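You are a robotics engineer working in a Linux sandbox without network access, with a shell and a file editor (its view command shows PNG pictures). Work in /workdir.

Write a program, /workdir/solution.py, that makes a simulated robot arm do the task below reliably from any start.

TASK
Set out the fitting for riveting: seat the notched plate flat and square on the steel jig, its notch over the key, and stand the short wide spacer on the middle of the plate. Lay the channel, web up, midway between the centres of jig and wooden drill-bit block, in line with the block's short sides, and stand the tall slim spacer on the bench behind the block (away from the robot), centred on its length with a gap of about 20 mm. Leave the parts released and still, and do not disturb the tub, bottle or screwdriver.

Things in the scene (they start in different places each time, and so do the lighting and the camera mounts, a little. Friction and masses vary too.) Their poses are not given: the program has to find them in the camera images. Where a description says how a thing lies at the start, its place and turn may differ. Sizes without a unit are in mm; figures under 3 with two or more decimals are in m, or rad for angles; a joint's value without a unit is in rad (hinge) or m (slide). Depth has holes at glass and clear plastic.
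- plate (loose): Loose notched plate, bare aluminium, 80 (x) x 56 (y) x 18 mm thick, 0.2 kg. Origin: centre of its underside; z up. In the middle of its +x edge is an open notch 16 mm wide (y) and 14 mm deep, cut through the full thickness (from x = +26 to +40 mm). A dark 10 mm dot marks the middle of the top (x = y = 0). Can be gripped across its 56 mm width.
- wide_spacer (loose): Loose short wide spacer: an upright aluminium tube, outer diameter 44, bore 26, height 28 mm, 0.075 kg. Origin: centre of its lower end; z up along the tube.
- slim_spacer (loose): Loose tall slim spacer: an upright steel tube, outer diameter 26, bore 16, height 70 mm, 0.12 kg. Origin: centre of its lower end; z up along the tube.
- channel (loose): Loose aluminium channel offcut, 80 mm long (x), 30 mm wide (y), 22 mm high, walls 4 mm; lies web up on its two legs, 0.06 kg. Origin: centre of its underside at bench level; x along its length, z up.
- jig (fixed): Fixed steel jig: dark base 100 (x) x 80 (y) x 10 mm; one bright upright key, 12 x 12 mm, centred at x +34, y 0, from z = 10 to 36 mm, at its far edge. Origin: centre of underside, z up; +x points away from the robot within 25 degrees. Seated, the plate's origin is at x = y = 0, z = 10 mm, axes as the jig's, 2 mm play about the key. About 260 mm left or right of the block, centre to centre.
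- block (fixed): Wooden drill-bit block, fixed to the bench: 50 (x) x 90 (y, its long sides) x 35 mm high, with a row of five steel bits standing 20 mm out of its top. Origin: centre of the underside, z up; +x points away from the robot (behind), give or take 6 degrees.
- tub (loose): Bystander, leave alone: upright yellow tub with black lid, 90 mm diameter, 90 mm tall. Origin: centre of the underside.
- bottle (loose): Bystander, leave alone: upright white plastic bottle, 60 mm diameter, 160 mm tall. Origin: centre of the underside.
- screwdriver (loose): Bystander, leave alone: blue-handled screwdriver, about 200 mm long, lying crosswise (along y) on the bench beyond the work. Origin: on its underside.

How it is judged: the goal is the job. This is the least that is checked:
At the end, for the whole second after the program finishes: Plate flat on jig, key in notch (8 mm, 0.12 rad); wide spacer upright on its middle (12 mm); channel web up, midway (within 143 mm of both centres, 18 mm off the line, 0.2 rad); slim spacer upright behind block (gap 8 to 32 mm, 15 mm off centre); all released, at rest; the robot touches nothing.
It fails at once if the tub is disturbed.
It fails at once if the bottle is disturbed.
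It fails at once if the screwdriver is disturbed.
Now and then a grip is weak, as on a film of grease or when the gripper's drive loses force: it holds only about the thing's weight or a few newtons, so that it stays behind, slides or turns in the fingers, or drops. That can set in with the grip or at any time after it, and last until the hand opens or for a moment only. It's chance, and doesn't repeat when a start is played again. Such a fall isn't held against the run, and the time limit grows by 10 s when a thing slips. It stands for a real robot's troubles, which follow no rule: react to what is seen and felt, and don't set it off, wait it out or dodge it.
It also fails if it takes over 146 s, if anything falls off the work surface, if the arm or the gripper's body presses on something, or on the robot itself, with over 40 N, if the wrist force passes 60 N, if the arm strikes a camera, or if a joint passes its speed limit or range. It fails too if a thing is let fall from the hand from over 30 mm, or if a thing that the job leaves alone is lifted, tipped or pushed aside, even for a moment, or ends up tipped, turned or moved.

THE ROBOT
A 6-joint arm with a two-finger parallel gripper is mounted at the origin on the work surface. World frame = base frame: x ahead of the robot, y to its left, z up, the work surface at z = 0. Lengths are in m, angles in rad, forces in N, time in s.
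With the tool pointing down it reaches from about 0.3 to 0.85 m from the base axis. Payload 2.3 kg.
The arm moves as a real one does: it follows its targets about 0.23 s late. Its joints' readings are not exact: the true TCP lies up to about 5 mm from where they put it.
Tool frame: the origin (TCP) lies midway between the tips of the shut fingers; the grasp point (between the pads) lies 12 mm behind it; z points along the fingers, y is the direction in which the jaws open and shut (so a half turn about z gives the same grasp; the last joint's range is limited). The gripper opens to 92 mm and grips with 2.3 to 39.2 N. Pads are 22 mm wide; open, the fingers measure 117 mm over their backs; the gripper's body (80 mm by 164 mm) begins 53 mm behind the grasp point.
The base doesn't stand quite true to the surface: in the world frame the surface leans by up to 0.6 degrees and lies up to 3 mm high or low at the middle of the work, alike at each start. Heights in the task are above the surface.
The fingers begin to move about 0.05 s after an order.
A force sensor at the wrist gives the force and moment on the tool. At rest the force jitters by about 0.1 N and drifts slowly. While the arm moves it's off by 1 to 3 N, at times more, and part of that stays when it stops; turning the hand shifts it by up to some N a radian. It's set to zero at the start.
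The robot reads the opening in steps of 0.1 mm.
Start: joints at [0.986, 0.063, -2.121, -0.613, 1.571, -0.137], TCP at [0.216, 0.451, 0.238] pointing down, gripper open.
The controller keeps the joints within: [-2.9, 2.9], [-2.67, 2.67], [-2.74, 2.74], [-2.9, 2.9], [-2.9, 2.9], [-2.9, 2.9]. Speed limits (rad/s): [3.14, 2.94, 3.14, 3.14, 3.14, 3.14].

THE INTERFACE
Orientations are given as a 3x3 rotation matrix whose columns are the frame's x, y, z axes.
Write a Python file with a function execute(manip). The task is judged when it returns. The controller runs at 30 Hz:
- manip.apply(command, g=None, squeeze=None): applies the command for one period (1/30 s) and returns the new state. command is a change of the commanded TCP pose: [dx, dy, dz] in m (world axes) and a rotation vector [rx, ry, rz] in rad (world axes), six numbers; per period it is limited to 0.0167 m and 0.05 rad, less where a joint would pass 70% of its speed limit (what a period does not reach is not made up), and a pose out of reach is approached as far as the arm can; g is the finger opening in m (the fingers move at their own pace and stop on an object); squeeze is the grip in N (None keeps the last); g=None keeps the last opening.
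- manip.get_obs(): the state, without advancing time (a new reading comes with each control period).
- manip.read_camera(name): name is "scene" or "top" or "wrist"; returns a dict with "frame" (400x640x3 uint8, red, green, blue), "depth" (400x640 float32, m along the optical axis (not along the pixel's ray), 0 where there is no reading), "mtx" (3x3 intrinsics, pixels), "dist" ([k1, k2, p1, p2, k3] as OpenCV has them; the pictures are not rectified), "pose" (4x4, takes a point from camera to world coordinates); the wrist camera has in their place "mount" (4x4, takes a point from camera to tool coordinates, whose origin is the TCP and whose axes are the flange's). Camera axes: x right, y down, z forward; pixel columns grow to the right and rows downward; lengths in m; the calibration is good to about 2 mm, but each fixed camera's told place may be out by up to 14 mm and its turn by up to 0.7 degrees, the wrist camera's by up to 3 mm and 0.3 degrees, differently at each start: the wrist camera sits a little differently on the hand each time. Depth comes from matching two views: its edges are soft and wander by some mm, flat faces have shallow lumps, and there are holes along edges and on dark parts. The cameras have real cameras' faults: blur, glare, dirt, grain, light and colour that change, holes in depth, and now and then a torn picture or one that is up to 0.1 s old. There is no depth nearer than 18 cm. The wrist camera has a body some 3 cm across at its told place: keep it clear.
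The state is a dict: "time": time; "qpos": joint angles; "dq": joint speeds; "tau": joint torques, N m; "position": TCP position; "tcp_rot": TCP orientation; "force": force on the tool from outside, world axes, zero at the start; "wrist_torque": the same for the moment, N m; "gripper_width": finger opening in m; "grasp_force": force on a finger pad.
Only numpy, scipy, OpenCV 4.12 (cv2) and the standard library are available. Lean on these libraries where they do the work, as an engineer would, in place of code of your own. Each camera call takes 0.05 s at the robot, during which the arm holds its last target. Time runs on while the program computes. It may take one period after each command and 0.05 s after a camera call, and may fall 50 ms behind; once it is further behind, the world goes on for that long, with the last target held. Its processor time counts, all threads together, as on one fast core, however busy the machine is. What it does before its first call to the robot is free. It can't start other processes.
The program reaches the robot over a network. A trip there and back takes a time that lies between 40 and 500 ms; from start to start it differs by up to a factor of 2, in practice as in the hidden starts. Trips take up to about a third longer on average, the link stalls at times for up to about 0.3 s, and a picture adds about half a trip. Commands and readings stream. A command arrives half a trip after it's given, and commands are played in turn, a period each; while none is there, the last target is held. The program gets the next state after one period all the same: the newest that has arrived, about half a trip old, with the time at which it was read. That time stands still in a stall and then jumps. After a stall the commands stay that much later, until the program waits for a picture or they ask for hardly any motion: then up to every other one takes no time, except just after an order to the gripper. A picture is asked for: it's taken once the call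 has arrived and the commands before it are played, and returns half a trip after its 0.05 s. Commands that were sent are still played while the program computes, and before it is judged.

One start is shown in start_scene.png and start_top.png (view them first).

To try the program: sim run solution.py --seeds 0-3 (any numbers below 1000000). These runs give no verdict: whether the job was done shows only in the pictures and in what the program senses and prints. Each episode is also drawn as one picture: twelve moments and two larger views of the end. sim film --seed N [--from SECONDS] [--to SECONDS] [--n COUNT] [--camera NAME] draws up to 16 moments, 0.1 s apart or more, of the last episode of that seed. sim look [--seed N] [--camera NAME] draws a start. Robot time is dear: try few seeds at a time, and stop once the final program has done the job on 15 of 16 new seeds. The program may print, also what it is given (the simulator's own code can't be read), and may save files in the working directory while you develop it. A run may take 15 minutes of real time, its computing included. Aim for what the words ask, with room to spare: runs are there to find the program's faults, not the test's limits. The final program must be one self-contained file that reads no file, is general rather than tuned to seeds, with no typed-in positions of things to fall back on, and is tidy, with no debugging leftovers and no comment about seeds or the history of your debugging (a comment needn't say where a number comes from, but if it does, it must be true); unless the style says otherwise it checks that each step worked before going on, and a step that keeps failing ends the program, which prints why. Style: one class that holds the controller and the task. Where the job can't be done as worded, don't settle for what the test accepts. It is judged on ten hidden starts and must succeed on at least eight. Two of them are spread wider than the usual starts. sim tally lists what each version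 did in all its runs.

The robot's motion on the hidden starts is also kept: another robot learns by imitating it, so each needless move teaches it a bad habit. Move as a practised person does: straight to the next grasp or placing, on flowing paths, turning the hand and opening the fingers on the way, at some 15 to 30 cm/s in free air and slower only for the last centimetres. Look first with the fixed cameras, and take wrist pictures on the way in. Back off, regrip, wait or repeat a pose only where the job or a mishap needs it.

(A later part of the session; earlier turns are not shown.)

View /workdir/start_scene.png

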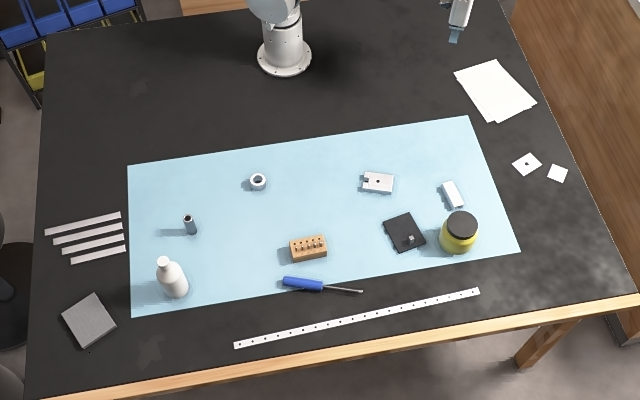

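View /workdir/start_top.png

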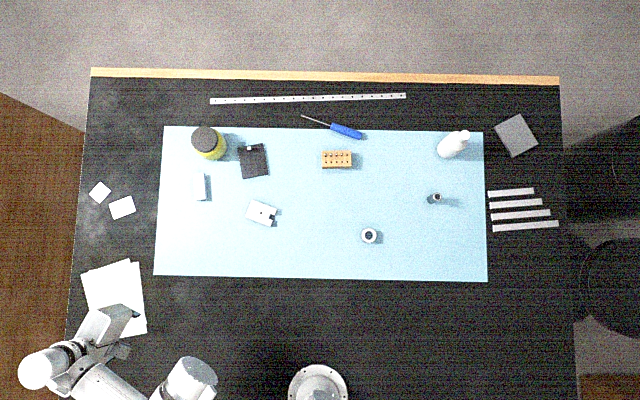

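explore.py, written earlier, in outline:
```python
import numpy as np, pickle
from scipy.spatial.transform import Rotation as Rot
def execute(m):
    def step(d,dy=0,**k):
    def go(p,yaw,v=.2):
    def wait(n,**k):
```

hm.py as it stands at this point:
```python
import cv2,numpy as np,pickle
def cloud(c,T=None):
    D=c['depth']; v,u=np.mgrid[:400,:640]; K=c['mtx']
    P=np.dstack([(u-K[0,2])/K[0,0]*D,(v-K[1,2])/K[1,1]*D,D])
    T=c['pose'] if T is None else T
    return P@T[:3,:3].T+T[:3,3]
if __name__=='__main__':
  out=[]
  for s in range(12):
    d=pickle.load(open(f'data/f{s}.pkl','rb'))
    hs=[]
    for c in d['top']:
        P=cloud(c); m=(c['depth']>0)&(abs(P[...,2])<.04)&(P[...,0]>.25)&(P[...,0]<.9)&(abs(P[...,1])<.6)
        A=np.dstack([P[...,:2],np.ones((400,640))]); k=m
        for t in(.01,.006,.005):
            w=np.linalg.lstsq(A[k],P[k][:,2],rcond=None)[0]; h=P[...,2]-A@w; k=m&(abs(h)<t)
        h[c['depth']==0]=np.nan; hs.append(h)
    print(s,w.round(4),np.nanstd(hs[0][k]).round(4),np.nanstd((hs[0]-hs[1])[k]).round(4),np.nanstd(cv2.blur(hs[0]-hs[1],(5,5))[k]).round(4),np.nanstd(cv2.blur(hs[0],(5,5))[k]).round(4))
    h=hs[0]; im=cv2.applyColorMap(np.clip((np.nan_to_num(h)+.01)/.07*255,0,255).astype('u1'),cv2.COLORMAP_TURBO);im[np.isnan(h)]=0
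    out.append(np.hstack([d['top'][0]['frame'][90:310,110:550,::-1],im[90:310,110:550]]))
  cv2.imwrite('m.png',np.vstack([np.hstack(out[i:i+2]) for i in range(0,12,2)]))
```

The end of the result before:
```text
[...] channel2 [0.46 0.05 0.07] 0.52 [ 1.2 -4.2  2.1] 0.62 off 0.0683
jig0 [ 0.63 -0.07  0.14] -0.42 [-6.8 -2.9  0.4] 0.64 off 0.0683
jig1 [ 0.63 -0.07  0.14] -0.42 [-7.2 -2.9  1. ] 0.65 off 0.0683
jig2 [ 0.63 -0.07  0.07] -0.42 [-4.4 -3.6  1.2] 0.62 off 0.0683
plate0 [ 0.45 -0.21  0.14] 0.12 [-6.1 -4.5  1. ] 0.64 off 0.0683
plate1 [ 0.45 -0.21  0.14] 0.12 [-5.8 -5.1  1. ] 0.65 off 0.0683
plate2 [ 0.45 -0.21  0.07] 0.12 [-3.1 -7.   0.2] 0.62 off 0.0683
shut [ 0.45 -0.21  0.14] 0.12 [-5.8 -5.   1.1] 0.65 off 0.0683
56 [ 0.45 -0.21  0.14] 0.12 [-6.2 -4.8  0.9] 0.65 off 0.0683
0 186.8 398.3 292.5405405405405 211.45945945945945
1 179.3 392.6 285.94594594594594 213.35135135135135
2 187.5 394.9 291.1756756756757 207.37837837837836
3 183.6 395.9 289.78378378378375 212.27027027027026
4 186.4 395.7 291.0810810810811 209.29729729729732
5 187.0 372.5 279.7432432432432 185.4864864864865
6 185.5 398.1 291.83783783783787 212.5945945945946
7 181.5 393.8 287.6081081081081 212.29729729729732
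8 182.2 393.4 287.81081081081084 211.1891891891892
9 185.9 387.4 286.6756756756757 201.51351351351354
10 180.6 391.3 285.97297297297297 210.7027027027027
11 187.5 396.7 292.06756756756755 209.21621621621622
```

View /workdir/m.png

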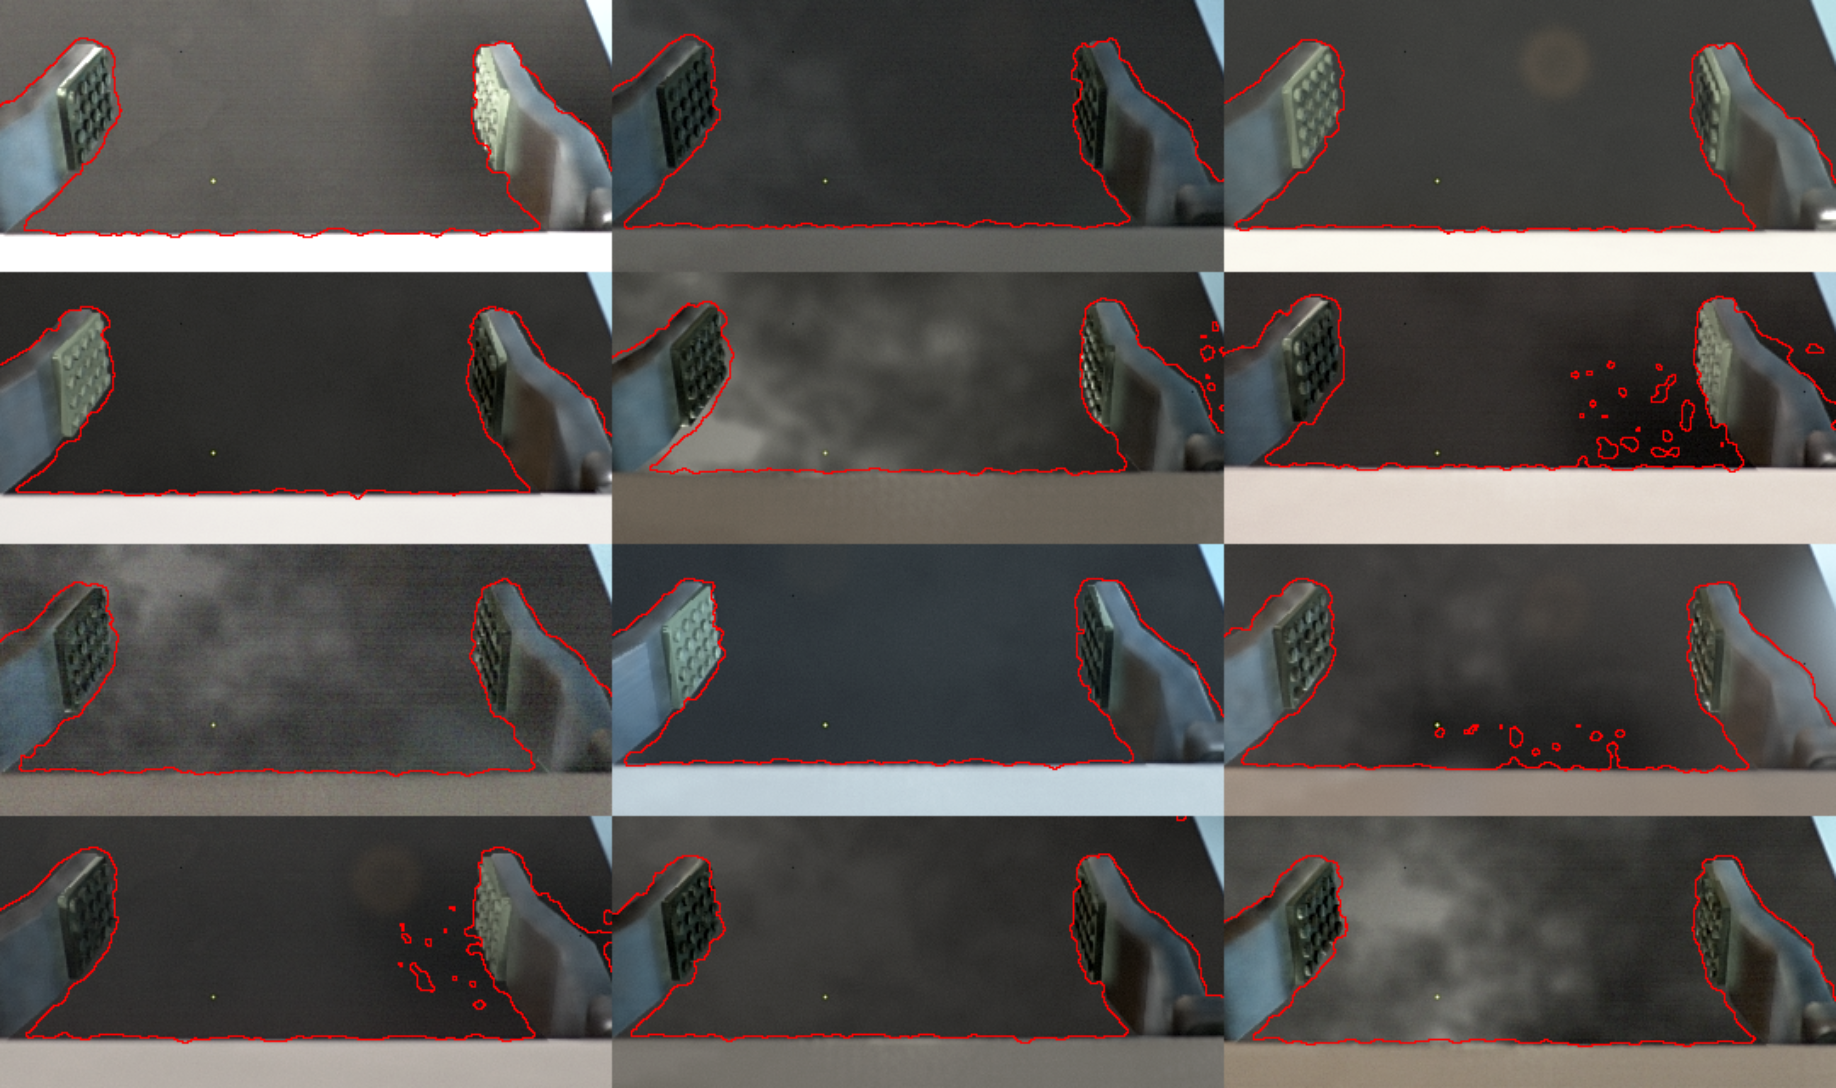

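```bash
cd /workdir; cat > p1.py <<'E'
"""Set out a fitting for riveting: plate on the jig, two spacers and a channel.

Everything is found by fitting the known shapes to depth pictures: coarsely with the top camera,
then closely with the wrist camera on the way in to each grasp and each placing.

A thing's pose is [x, y, z, yaw], z above the bench. A hand pose is [x, y, z, yaw, tilt] in the
world, tilt being about the axis along which the jaws move. Units are m, rad, s and N.
"""
import itertools
from collections import deque, namedtuple

import cv2
import numpy as np
from scipy.optimize import least_squares
from scipy.signal import convolve
from scipy.spatial.transform import Rotation
from scipy.special import expit

# ---------------------------------------------------------------------------------------------
# Shapes: layers (bottom, top, outline) from the top down; an outline is a signed distance in x, y.


def box(length, width, at_x=0.0, at_y=0.0):
    return lambda x, y: np.maximum(abs(x - at_x) - length / 2, abs(y - at_y) - width / 2)


def disc(diameter):
    return lambda x, y: np.sqrt(x * x + y * y) - diameter / 2


def cut(outline, hole):
    return lambda x, y: np.maximum(outline(x, y), -hole(x, y))


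def join(first, second):
    return lambda x, y: np.minimum(first(x, y), second(x, y))


def lying_rod(diameter, length):
    """A cylinder on its side, its axis along x."""
    radius = diameter / 2
    levels = radius * np.array([2.0, 1.8, 1.5, 0.5, 0.0])
    return [(low, high, box(length, 2 * np.sqrt(radius ** 2 - ((low + high) / 2 - radius) ** 2)))
            for high, low in zip(levels, levels[1:])]


# Each thing's postures. A tipped part is righted by a quarter turn that takes its +x side up.
SHAPES = {
    "tub": {"upright": [(0, 0.090, disc(0.090))]},
    "bottle": {"upright": [(0.125, 0.160, disc(0.030)), (0, 0.125, disc(0.060))]},
    "block": {"upright": [(0, 0.035, box(0.050, 0.090))]},
    "jig": {"upright": [(0.010, 0.036, box(0.012, 0.012, 0.034)), (0, 0.010, box(0.100, 0.080))]},
    "screwdriver": {"upright": [(0.014, 0.024, box(0.100, 0.022)),
                                (0, 0.014, join(box(0.100, 0.024), box(0.100, 0.006, 0.100)))]},
    "plate": {"upright": [(0, 0.018, cut(box(0.080, 0.056), box(0.028, 0.016, 0.040)))]},
    "wide spacer": {"upright": [(0, 0.028, cut(disc(0.044), disc(0.026)))],
                    "on its side": lying_rod(0.044, 0.028)},
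    "slim spacer": {"upright": [(0, 0.070, cut(disc(0.026), disc(0.016)))],
                    "on its side": lying_rod(0.026, 0.070)},
    "channel": {"upright": [(0.018, 0.022, box(0.080, 0.030)),
                            (0, 0.018, cut(box(0.080, 0.030), box(1, 0.022)))],
                "on its side": [(0.026, 0.030, box(0.022, 0.080)),
                                (0.004, 0.026, box(0.004, 0.080, 0.009)),
                                (0, 0.004, box(0.022, 0.080))],
                "on its back": [(0.004, 0.022, cut(box(0.030, 0.080), box(0.022, 1))),
                                (0, 0.004, box(0.030, 0.080))]},
}
# What the hand keeps clear of, where that is more than the fitted shape (the block's bits).
ENVELOPES = {"block": [(0, 0.055, box(0.050, 0.090))], "bottle": [(0, 0.160, disc(0.060))]}

Thing = namedtuple("Thing", "name posture pose")
# Per pixel: where its ray meets the bench, the ray's run per unit of height, the height seen.
View = namedtuple("View", "ground lean height pixel blur plane")
Fit = namedtuple("Fit", "thing misfit seen")


def layers_of(thing):
    return SHAPES[thing.name][thing.posture]


def height_of(thing):
    return layers_of(thing)[0][1]


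def wrap(angle, period=2 * np.pi):
    return (angle + period / 2) % period - period / 2


def turned(xy, yaw):
    c, s = np.cos(yaw), np.sin(yaw)
    return np.asarray(xy) @ np.array([[c, s], [-s, c]])


def footprint(layers):
    """Points, 4 mm apart, that cover a shape seen from above."""
    x, y = np.mgrid[-0.152:0.153:0.004, -0.052:0.053:0.004].reshape(2, -1)
    inside = np.min([outline(x, y) for _, _, outline in layers], axis=0) <= 0.001
    return np.c_[x[inside], y[inside]]


FOOTPRINTS = {(name, posture): footprint(layers)
              for name, postures in SHAPES.items() for posture, layers in postures.items()}

# ---------------------------------------------------------------------------------------------
# Seeing


def pixel_rays(picture, stride):
    """Undistorted rays of unit depth for every stride-th pixel."""
    rows, columns = picture["depth"].shape
    v, u = np.mgrid[:rows:stride, :columns:stride].astype(float)
    flat = cv2.undistortPoints(np.dstack([u, v]).reshape(-1, 1, 2), picture["mtx"], picture["dist"])
    return np.dstack([flat.reshape(*u.shape, 2), np.ones(u.shape)])


def bench_plane(rays, depth, camera):
    """Coefficients of z = a x + b y + c for the bench."""
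    points = (rays[::5, ::5] * depth[::5, ::5, None])[depth[::5, ::5] > 0]
    points = points @ camera[:3, :3].T + camera[:3, 3]
    points = points[abs(points[:, 2]) < 0.05]
    if len(points) < 200:
        return None
    design = np.c_[points[:, :2], np.ones(len(points))]
    error = points[:, 2] - np.median(points[:, 2])
    for _ in range(4):
        inliers = abs(error) <= 2.5 * np.median(abs(error))
        plane = np.linalg.lstsq(design[inliers], points[inliers, 2], rcond=None)[0]
        error = points[:, 2] - design @ plane
    return plane


def make_view(rays, depth, camera, plane, stride):
    """Express a depth picture as heights above a plane; NaN where there is no reading."""
    normal = np.array([-plane[0], -plane[1], 1.0])
    directions = rays @ camera[:3, :3].T
    altitude = camera[:3, 3] @ normal - plane[2]
    sink = np.maximum(-(directions @ normal), 1e-3)
    lean = -directions[..., :2] / sink[..., None]
    height = np.where(depth > 0, altitude - sink * depth, np.nan)
    pixel = altitude * np.median(np.diff(rays[len(rays) // 2, :, 0]))
    return View(camera[:2, 3] - lean * altitude, lean, height, pixel, 0.8 * pixel / stride, plane)


def slices(thing, ground, lean):
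    """Yield (bottom, top, distance by which the rays have missed the thing so far), top down."""
    base, yaw = thing.pose[2:]
    x, y = turned(ground + base * lean - thing.pose[:2], -yaw).T.copy()
    run_x, run_y = turned(lean, -yaw).T.copy()
    miss = np.inf
    for bottom, top, outline in layers_of(thing):
        miss = np.minimum(miss, outline(x + top * run_x, y + top * run_y))
        levels = np.linspace(top, bottom, int(np.clip((top - bottom) / 0.006, 1, 7)) + 1)
        for high, low in zip(levels, levels[1:]):
            middle = (high + low) / 2
            miss = np.minimum(miss, outline(x + middle * run_x, y + middle * run_y))
            yield (base + low if low > 0 else -1.0), base + high, miss


def miss_distance(thing, ground, lean):
    return deque(slices(thing, ground, lean), maxlen=1)[0][2]


def render(thing, ground, lean, behind, blur, grow=0.0):
    """The heights the rays would see with the thing in front of the heights behind."""
    height = behind.copy()
    for low, high, miss in slices(thing, ground, lean):
        height += (np.maximum(high, behind) - np.maximum(low, behind)) * expit((grow - miss) / blur)
    return height


def rays_near(view, thing, margin):
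    """Flat indices of the pixels that may show the thing or the bench within a margin of it."""
    ground, lean = view.ground.reshape(-1, 2), view.lean.reshape(-1, 2)
    half = height_of(thing) / 2
    radius = np.linalg.norm(FOOTPRINTS[thing.name, thing.posture], axis=1).max()
    x, y = (ground + (thing.pose[2] + half) * lean - thing.pose[:2]).T
    return np.flatnonzero(x * x + y * y < (radius + 0.7 * half + margin) ** 2)


def backdrop(view, things, grow=0.0):
    """The heights that the known things account for."""
    ground, lean = view.ground.reshape(-1, 2), view.lean.reshape(-1, 2)
    height = np.zeros(len(ground))
    for thing in things:
        near = rays_near(view, thing, grow + 0.005)
        height[near] = render(thing, ground[near], lean[near], height[near], view.blur, grow)
    return height


def thinned(indices, count):
    return np.random.default_rng(0).permutation(indices)[:count]


def fit_shape(view, behind, thing, margin, count, steps, free_height):
    """Move a thing to where it best explains the picture. No steps: only judge it where it is."""
    ground, lean = view.ground.reshape(-1, 2), view.lean.reshape(-1, 2)
    near = thinned(rays_near(view, thing, margin), 4 * count)
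    share = len(near) / max(len(rays_near(view, thing, margin)), 1)
    near = near[miss_distance(thing, ground[near], lean[near]) < margin]
    near = near[np.isfinite(view.height.flat[near])]
    if len(near) < 30:
        return Fit(thing, np.inf, 0.0)
    share *= min(count / len(near), 1.0)
    near = near[:count]
    ground, lean, height, behind = ground[near], lean[near], view.height.flat[near], behind[near]
    blur = max(view.blur, (margin - 0.006) / 5)
    scale = np.array([1, 1, free_height, 30.0])

    def moved(change):
        return thing._replace(pose=thing.pose + change * scale)

    def error(change):
        shifted = render(moved(change), ground, lean, behind, blur) - height
        return np.r_[shifted, 0.05 * change]

    if steps:
        thing = moved(least_squares(error, np.zeros(4), loss="soft_l1", f_scale=0.004, x_scale=0.01,
                                    ftol=3e-3, max_nfev=steps).x)
    expected = render(thing, ground, lean, behind, view.blur)
    size = height_of(thing)
    covered = np.count_nonzero(expected - behind > 0.004)
    misfit = np.minimum(abs(expected - height), size).sum() / max((expected - behind).sum(), 1e-6)
    seen = covered / share * view.pixel ** 2 / (len(FOOTPRINTS[thing.name, thing.posture]) * 0.004 ** 2)
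    return Fit(thing, misfit, seen)


def blob_guesses(view, excess, name, posture, free_height):
    """Poses suggested by the patches that stand out of the backdrop and have a fitting size."""
    layers = SHAPES[name][posture]
    outline = FOOTPRINTS[name, posture]
    tall = 0.010 if name == "jig" else layers[0][1]
    mask = cv2.medianBlur((excess > min(0.55 * tall, 0.3 * tall + 0.006)).astype(np.uint8), 3)
    mask = cv2.morphologyEx(mask, cv2.MORPH_CLOSE, np.ones((3, 3), np.uint8))
    count, labels, stats, _ = cv2.connectedComponentsWithStats(mask)
    ratios = stats[:, cv2.CC_STAT_AREA] * view.pixel ** 2 / (len(outline) * 0.004 ** 2)
    lengthwise = 0.0 if np.ptp(outline[:, 0]) >= np.ptp(outline[:, 1]) else np.pi / 2
    for label in range(1, count):
        if not 0.3 < ratios[label] < 3 + 60 * tall:
            continue
        patch = (labels == label) & np.isfinite(view.height)
        height = view.height[patch]
        top = np.percentile(height, 75)
        if top < 0.45 * tall or top > tall + (0.06 if free_height else 0.02):
            continue
        points = view.ground[patch] + view.lean[patch] * height[:, None]
        points = points[height > 0.7 * top]
        axis = np.linalg.eigh(np.cov(points.T))[1][:, 1]
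        yaw = np.arctan2(axis[1], axis[0]) + lengthwise
        base = max(top - tall, 0.0) * free_height
        for flip in (0, np.pi):
            yield Thing(name, posture, np.r_[points.mean(axis=0), base, wrap(yaw + flip)])


def find(view, name, others, guess=None, postures=("upright",), allowed=None, free_height=True):
    """The best fit of a thing among the other, known things, or None if nothing fits."""
    behind = backdrop(view, others)
    starts = [] if guess is None else [guess]
    if postures:
        grow = 0.002 + 2 * view.blur
        excess = view.height - backdrop(view, others, grow).reshape(view.height.shape)
        for posture in postures:
            starts += blob_guesses(view, excess, name, posture, free_height)
    if allowed:
        starts = [start for start in starts if allowed(start.pose)]
    fits = [fit_shape(view, behind, start, 0.014, 500, 0, free_height) for start in starts]
    fits = sorted(fits, key=lambda fit: fit.misfit)[:2 + len(postures)]
    fits = [fit_shape(view, behind, fit.thing, 0.016, 700, 6, free_height) for fit in fits
            if fit.misfit < 2 * fits[0].misfit + 0.1]
    fits = [fit for fit in fits if fit.seen > 0.2]
    if not fits:
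        return None
    best = min(fits, key=lambda fit: fit.misfit)
    return fit_shape(view, behind, best.thing, 0.004 + 2 * view.blur, 2000, 5, free_height)


def top_view(pictures):
    """The work area as the top camera sees it, the camera levelled against the bench."""
    depths = np.array([picture["depth"] for picture in pictures])
    depth = depths.sum(axis=0) / np.maximum((depths > 0).sum(axis=0), 1)
    rays, camera = pixel_rays(pictures[0], 1), pictures[0]["pose"].copy()
    plane = bench_plane(rays, depth, camera)
    if plane is None:
        return None
    camera[:3, :3] = Rotation.from_rotvec([-plane[1], plane[0], 0]).as_matrix() @ camera[:3, :3]
    view = make_view(rays, depth, camera, bench_plane(rays, depth, camera), 1)
    arm = cv2.dilate((view.height > 0.19).astype(np.uint8), np.ones((11, 11), np.uint8)) > 0
    distance = np.linalg.norm(view.ground, axis=2)
    outside = arm | (view.height < -0.03) | (distance < 0.22) | (distance > 1.15) | (view.ground[..., 0] < 0.1)
    view.height[outside] = np.nan
    left, upper, columns, rows = cv2.boundingRect((~outside).astype(np.uint8))
    crop = np.s_[upper:upper + rows, left:left + columns]
    return view._replace(ground=view.ground[crop].copy(), lean=view.lean[crop].copy(),
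                         height=view.height[crop].copy())


def survey(view):
    """Find all things of a start, the most distinct first. Stops at the first that is missing."""
    things = {}

    def faces_away(pose):
        return np.cos(pose[3]) > 0.5

    def beside_block(pose):
        return faces_away(pose) and abs(np.linalg.norm(pose[:2] - things["block"].pose[:2]) - 0.26) < 0.07

    def beyond_block(pose):
        return pose[0] > things["block"].pose[0] + 0.04 and abs(np.sin(pose[3])) > 0.5

    rules = {"block": faces_away, "jig": beside_block, "screwdriver": beyond_block}
    for name in ("tub", "bottle", "block", "screwdriver", "plate", "channel", "wide spacer",
                 "slim spacer", "jig"):
        fit = find(view, name, things.values(), allowed=rules.get(name), free_height=False)
        if fit is None or fit.misfit > 0.8:
            break
        things[name] = fit.thing
        print(name, fit.thing.pose[[0,1,3]].round(3), round(fit.misfit,2), round(fit.seen,2),end=' | ') #DBG
    return things
E
cat > t1.py <<'E'
from p1 import *
import pickle,time
for s in range(12):
    d=pickle.load(open(f'data/f{s}.pkl','rb'));t=time.process_time()
    v=top_view(d['top']);t1=time.process_time();survey(v);print('\n',s,round(t1-t,2),round(time.process_time()-t1,2))
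E
OMP_NUM_THREADS=1 OPENBLAS_NUM_THREADS=1 python3 t1.py
```

```text
tub [ 0.753  0.427 -2.045] 0.16 1.8 | bottle [ 0.747 -0.424 -2.084] 0.15 2.83 | block [ 0.72   0.104 -0.111] 0.14 1.34 | screwdriver [ 0.854 -0.031  1.987] 0.3 1.28 | plate [ 0.534  0.049 -2.523] 0.19 1.11 | channel [ 0.485 -0.313 -1.189] 0.17 1.31 | wide spacer [ 0.622  0.219 -2.259] 0.19 1.85 | slim spacer [ 0.42  -0.161  0.086] 0.23 3.68 | jig [ 0.699 -0.151 -0.016] 0.21 0.96 | 
 0 0.1 1.05
tub [0.701 0.374 0.766] 0.13 1.73 | bottle [ 0.683 -0.354  1.791] 0.18 2.65 | block [ 0.577 -0.07   0.118] 0.11 1.35 | screwdriver [ 0.817 -0.04   1.388] 0.27 1.31 | plate [ 0.513 -0.183  1.538] 0.17 1.15 | channel [ 0.462  0.317 -2.313] 0.18 1.35 | wide spacer [0.358 0.235 1.115] 0.3 2.0 | slim spacer [ 0.406 -0.425 -0.066] 0.31 4.85 | jig [0.561 0.188 0.045] 0.25 1.0 | 
 1 0.07 1.36
tub [ 0.712  0.344 -2.025] 0.14 1.75 | bottle [ 0.717 -0.355  0.183] 0.18 2.68 | block [ 0.676  0.019 -0.009] 0.13 1.34 | screwdriver [ 0.759 -0.037  1.378] 0.3 1.32 | plate [ 0.501 -0.119  2.434] 0.17 1.12 | channel [0.602 0.29  2.58 ] 0.17 1.35 | wide spacer [ 0.532 -0.246  2.427] 0.27 1.92 | slim spacer [ 0.48   0.006 -2.167] 0.41 2.68 | jig [ 0.657 -0.234 -0.384] 0.25 0.97 | 
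 2 0.09 1.0
tub [ 0.687  0.389 -2.301] 0.19 1.72 | bottle [ 0.7   -0.397 -3.092] 0.18 2.89 | block [ 0.644 -0.086 -0.019] 0.11 1.35 | screwdriver [ 0.816 -0.078  1.708] 0.29 1.34 | plate [0.489 0.04  2.135] 0.17 1.12 | channel [ 0.498 -0.157  0.76 ] 0.22 1.32 | wide spacer [ 0.541  0.448 -1.204] 0.25 2.07 | slim spacer [ 0.565 -0.413 -3.009] 0.22 4.66 | jig [ 0.649  0.17  -0.161] 0.25 0.99 | 
 3 0.08 1.18
tub [0.733 0.34  1.07 ] 0.19 1.67 | bottle [ 0.729 -0.412  0.923] 0.2 2.91 | block [ 0.693  0.096 -0.141] 0.11 1.33 | screwdriver [ 0.762 -0.04   1.529] 0.32 1.31 | plate [ 0.628 -0.275  1.469] 0.16 1.13 | channel [0.547 0.028 2.085] 0.16 1.28 | wide spacer [ 0.63   0.228 -2.207] 0.19 1.86 | slim spacer [ 0.454 -0.114  0.189] 0.23 3.38 | jig [ 0.671 -0.166 -0.31 ] 0.21 0.98 | 
 4 0.06 1.15
tub [ 0.711  0.358 -2.449] 0.14 1.74 | bottle [ 0.689 -0.409 -2.145] 0.2 2.76 | block [ 0.636 -0.041 -0.074] 0.11 1.33 | screwdriver [ 0.796 -0.042  1.353] 0.26 1.32 | plate [ 0.601 -0.288 -2.632] 0.18 1.11 | channel [ 0.525 -0.037 -2.856] 0.15 1.28 | wide spacer [ 0.599  0.324 -2.354] 0.23 1.99 | slim spacer [0.49  0.051 2.099] 0.33 3.11 | jig [ 0.658  0.219 -0.394] 0.24 0.99 | 
 5 0.06 1.01
tub [ 0.717  0.349 -2.025] 0.16 1.72 | bottle [ 0.732 -0.387  0.757] 0.2 2.76 | block [ 0.68   0.158 -0.069] 0.13 1.37 | screwdriver [ 0.834 -0.007  1.709] 0.23 1.33 | plate [ 0.542 -0.008 -2.388] 0.16 1.11 | channel [ 0.496  0.278 -0.06 ] 0.2 1.36 | wide spacer [ 0.528 -0.174 -2.17 ] 0.27 1.89 | slim spacer [ 0.461 -0.361 -0.242] 0.25 4.45 | jig [ 0.686 -0.099 -0.114] 0.22 0.98 | 
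 6 0.06 0.93
tub [ 0.634  0.402 -2.885] 0.17 1.74 | bottle [ 0.7   -0.415 -0.221] 0.15 2.91 | block [ 0.552 -0.032 -0.094] 0.13 1.34 | screwdriver [ 0.821 -0.048  1.553] 0.25 1.32 | plate [ 0.452  0.419 -0.195] 0.19 1.17 | channel [ 0.424 -0.04  -0.872] 0.18 1.3 | wide spacer [ 0.411  0.16  -2.828] 0.27 1.86 | slim spacer [ 0.512 -0.428 -2.726] 0.24 4.76 | jig [0.571 0.225 0.103] 0.22 0.99 | 
 7 0.06 1.19
tub [ 0.777  0.507 -2.186] 0.15 1.93 | bottle [ 0.786 -0.398 -2.108] 0.15 2.85 | block [0.689 0.168 0.035] 0.12 1.42 | screwdriver [ 0.832 -0.111  1.519] 0.27 1.32 | plate [ 0.431  0.022 -0.914] 0.17 1.15 | channel [ 0.419 -0.449  1.283] 0.2 1.33 | wide spacer [ 0.464 -0.1   -2.486] 0.23 1.83 | slim spacer [ 0.562  0.28  -0.607] 0.23 4.08 | jig [ 0.707 -0.093 -0.025] 0.27 0.97 | 
 8 0.09 1.43
tub [ 0.741  0.381 -2.209] 0.13 1.74 | bottle [ 0.789 -0.419  0.55 ] 0.18 2.81 | block [ 0.712 -0.103  0.051] 0.13 1.34 | screwdriver [ 0.817 -0.09   1.411] 0.22 1.31 | plate [ 0.477  0.047 -2.882] 0.17 1.13 | channel [ 0.563  0.279 -1.23 ] 0.15 1.33 | wide spacer [ 0.603 -0.271  2.344] 0.27 1.93 | slim spacer [ 0.526 -0.027 -2.063] 0.26 3.34 | jig [0.694 0.152 0.343] 0.24 0.97 | 
 9 0.05 1.58
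tub [0.739 0.406 1.035] 0.16 1.84 | bottle [ 0.734 -0.352 -3.06 ] 0.14 2.68 | block [ 0.702  0.121 -0.003] 0.11 1.37 | screwdriver [ 0.794 -0.081  1.587] 0.23 1.4 | plate [ 0.494  0.33  -2.231] 0.16 1.18 | channel [0.383 0.206 1.022] 0.16 1.38 | wide spacer [ 0.42  -0.186 -3.029] 0.26 1.93 | slim spacer [ 0.466 -0.286 -3.018] 0.24 4.09 | jig [ 0.681 -0.139  0.101] 0.26 0.99 | 
 10 0.09 1.58
tub [0.758 0.392 0.922] 0.14 1.72 | bottle [ 0.724 -0.433  3.111] 0.18 2.89 | block [ 0.678  0.179 -0.095] 0.13 1.35 | screwdriver [ 0.812 -0.06   1.66 ] 0.3 1.32 | plate [ 0.463 -0.207  0.148] 0.15 1.17 | channel [0.471 0.047 0.559] 0.17 1.29 | wide spacer [ 0.47  -0.436 -1.087] 0.34 2.14 | slim spacer [0.572 0.387 2.999] 0.25 4.53 | jig [ 0.645 -0.076 -0.426] 0.25 0.98 | 
 11 0.09 1.58
```

```bash
cd /workdir; export OMP_NUM_THREADS=1 OPENBLAS_NUM_THREADS=1; python3 -m cProfile -s tottime t1.py | grep -A22 "Ordered by"
cat > t2.py <<'E'
from p1 import *
import pickle,time
from explore import L
N={'wide':'wide spacer','slim':'slim spacer'}
np.set_printoptions(suppress=True,linewidth=200)
for key in L:
  log,pics=pickle.load(open(f'data/e{key}.pkl','rb'));rays=pixel_rays(pics[0][1],2)
  for tag,c,a,b,p,yaw in pics:
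    if tag[:-1] not in L[key]: continue
    n=N.get(tag[:-1],tag[:-1]);t=time.process_time()
    T=np.eye(4);T[:3,:3]=b['tcp_rot'];T[:3,3]=b['position'];T=T@c['mount'];D=c['depth'][::2,::2]
    v=make_view(rays,D,T,bench_plane(rays,D,T),2)
    f=find(v,n,[],allowed=lambda q:np.hypot(*(q[:2]-p[:2]))<.05)
    vel=(b['position']-a['position'])/(b['time']-a['time'])
    print(tag,(f.thing.pose*1000).round(1),round(f.misfit,3),round(f.seen,2),round(time.process_time()-t,3),(vel*1000).round(),((b['position']-p)*1000).round(1))
E
python3 t2.py
```

```text
   Ordered by: internal time

   ncalls  tottime  percall  cumtime  percall filename:lineno(function)
     2276    7.604    0.003    7.948    0.003 p1.py:171(rays_near)
    48732    0.758    0.000    2.040    0.000 p1.py:144(slices)
     7091    0.665    0.000    2.372    0.000 p1.py:163(render)
      662    0.438    0.001    0.724    0.001 p1.py:227(blob_guesses)
      706    0.270    0.000    8.779    0.012 p1.py:194(fit_shape)
    42711    0.247    0.000    0.247    0.000 p1.py:28(<lambda>)
       12    0.216    0.018    0.216    0.018 {undistortPoints}
    29796    0.209    0.000    0.283    0.000 p1.py:24(<lambda>)
       12    0.194    0.016    0.199    0.017 p1.py:132(make_view)
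      216    0.183    0.001    3.854    0.018 p1.py:180(backdrop)
    20661    0.182    0.000    0.182    0.000 {method 'reduce' of 'numpy.ufunc' objects}
    11175    0.167    0.000    0.250    0.000 function_base.py:26(linspace)
    15594    0.166    0.000    0.199    0.000 p1.py:89(turned)
      706    0.147    0.000    0.209    0.000 p1.py:190(thinned)
     2280    0.132    0.000    0.132    0.000 {method 'nonzero' of 'numpy.ndarray' objects}
     6112    0.106    0.000    0.140    0.000 _index_tricks_impl.py:344(__getitem__)
      658    0.092    0.000    0.092    0.000 {built-in method marshal.loads}
     7248    0.090    0.000    0.209    0.000 _linalg.py:2623(norm)
    60717    0.077    0.000    0.077    0.000 {built-in method builtins.abs}
    11174    0.076    0.000    0.076    0.000 _methods.py:98(_clip)
wide0 [ 607.2  218.9   -0.9 2789.1] 0.106 1.38 0.066 [ 83. -45. -11.] [-6.5  3.5  1. ]
wide1 [  602.4   221.4    -1.1 -3135.6] 0.111 1.41 0.072 [ 4. -2. -0.] [-0.3  0.5  0.7]
wide2 [ 603.1  221.4   -1.3 3055.3] 0.085 1.43 0.072 [12.  3.  7.] [1.1 0.4 3.8]
block0 [ 725.8   77.2   -0.5 -102.2] 0.074 1.3 0.073 [ 139. -167.   -2.] [-9.2 11.3 -1.5]
block1 [ 702.4  104.9   -0.2 3044.7] 0.076 1.26 0.065 [ 7. -4.  6.] [-0.5  1.1  0.8]
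channel0 [ 464.1 -317.8   -0.3 1962.1] 0.073 1.06 0.07 [-43. -73.  -1.] [3.1 6.6 0.5]
channel1 [ 466.8 -313.2   -0.1 1992.2] 0.066 1.05 0.087 [-1. -3.  0.] [0.4 0.5 0.6]
channel2 [ 467.6 -313.2   -0.1 1986.7] 0.063 0.98 0.074 [ 8. -7.  7.] [ 1.  -0.6  3.4]
slim0 [  396.7  -154.     -0.2 -1922.1] 0.087 3.38 0.087 [-39.  86.   0.] [ 2.2 -7.  -1. ]
slim1 [ 401.5 -161.5    0.9 1246.7] 0.084 3.29 0.073 [-1.  4.  2.] [ 0.1 -0.2  0.1]
jig0 [ 692.4 -149.2   -0.4   35.8] 0.087 1.0 0.072 [141.  10.  -2.] [-9.3 -0.5 -0.3]
jig1 [ 682.4 -150.1   -0.5   45.3] 0.092 0.96 0.066 [ 7. -1.  5.] [-0.4  0.1  1. ]
jig2 [ 682.8 -150.5   -0.5   42.1] 0.074 0.91 0.073 [11. -3.  7.] [ 0.9 -0.1  3.5]
plate0 [  514.1    57.6    -0.4 -2509.3] 0.073 0.97 0.053 [-58.  68.   0.] [ 3.  -4.4 -1. ]
plate1 [  517.6    53.1    -0.3 -2475.2] 0.067 0.99 0.048 [-1.  2.  2.] [ 0.2 -0.2  0.1]
plate2 [  519.1    53.1    -0.3 -2481.1] 0.058 0.96 0.073 [ 11.  -0. -15.] [-0.3  0.1  1.8]
wide0 [ 462.  -440.1   -0.8 2748.9] 0.114 1.38 0.088 [ 18. -65.  -7.] [-0.9  4.2  0.9]
wide1 [ 461.3 -437.2   -1.3 2265.5] 0.135 1.39 0.064 [ 1. -3.  0.] [0.1 0.5 0.7]
wide2 [ 462.4 -437.5   -1.3 2792.4] 0.098 1.42 0.087 [ 8. -9.  9.] [ 0.9 -0.6  3.8]
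block0 [ 678.2  179.3   -0.8 3049.8] 0.075 1.29 0.082 [21. 59. -1.] [-1.8 -5.6  0.4]
block1 [ 676.5  174.1   -0.7 3044.9] 0.073 1.28 0.083 [2. 3. 1.] [-0.  -0.4  0.6]
channel0 [461.7  40.   -0.5 584.8] 0.066 1.01 0.082 [-128.  -77.   -0.] [10.5  7.6  0.7]
channel1 [  469.2    44.9    -0.4 -2582.6] 0.065 1.06 0.082 [-8. -5. -3.] [0.8 0.7 0.1]
channel2 [471.3  45.7  -0.6 563.9] 0.057 1.03 0.081 [15. -1.  9.] [1.  0.1 2.9]
jig0 [ 660.5  -98.8   -0.6 -418.5] 0.092 1.1 0.075 [ 138. -101.   -2.] [-12.6   9.3  -1.1]
jig1 [ 644.9  -79.6   -0.5 -319.5] 0.09 1.0 0.081 [ 9. -4.  8.] [-0.7  0.8  0.7]
jig2 [ 645.   -79.3   -0.5 -318.2] 0.076 0.96 0.088 [12. -3.  8.] [ 1.  -0.1  3.5]
plate0 [ 452.7 -213.2   -0.5  103.7] 0.064 0.95 0.064 [-137.  -94.    0.] [11.8  9.4 -1. ]
plate1 [ 460.5 -208.3   -0.6   89.4] 0.069 0.99 0.057 [-4. -4.  2.] [ 0.7  0.8 -0.1]
plate2 [ 461.7 -208.    -0.5   76.6] 0.06 0.99 0.063 [  4.  -3. -40.] [-0.6  0.7  1.7]
```

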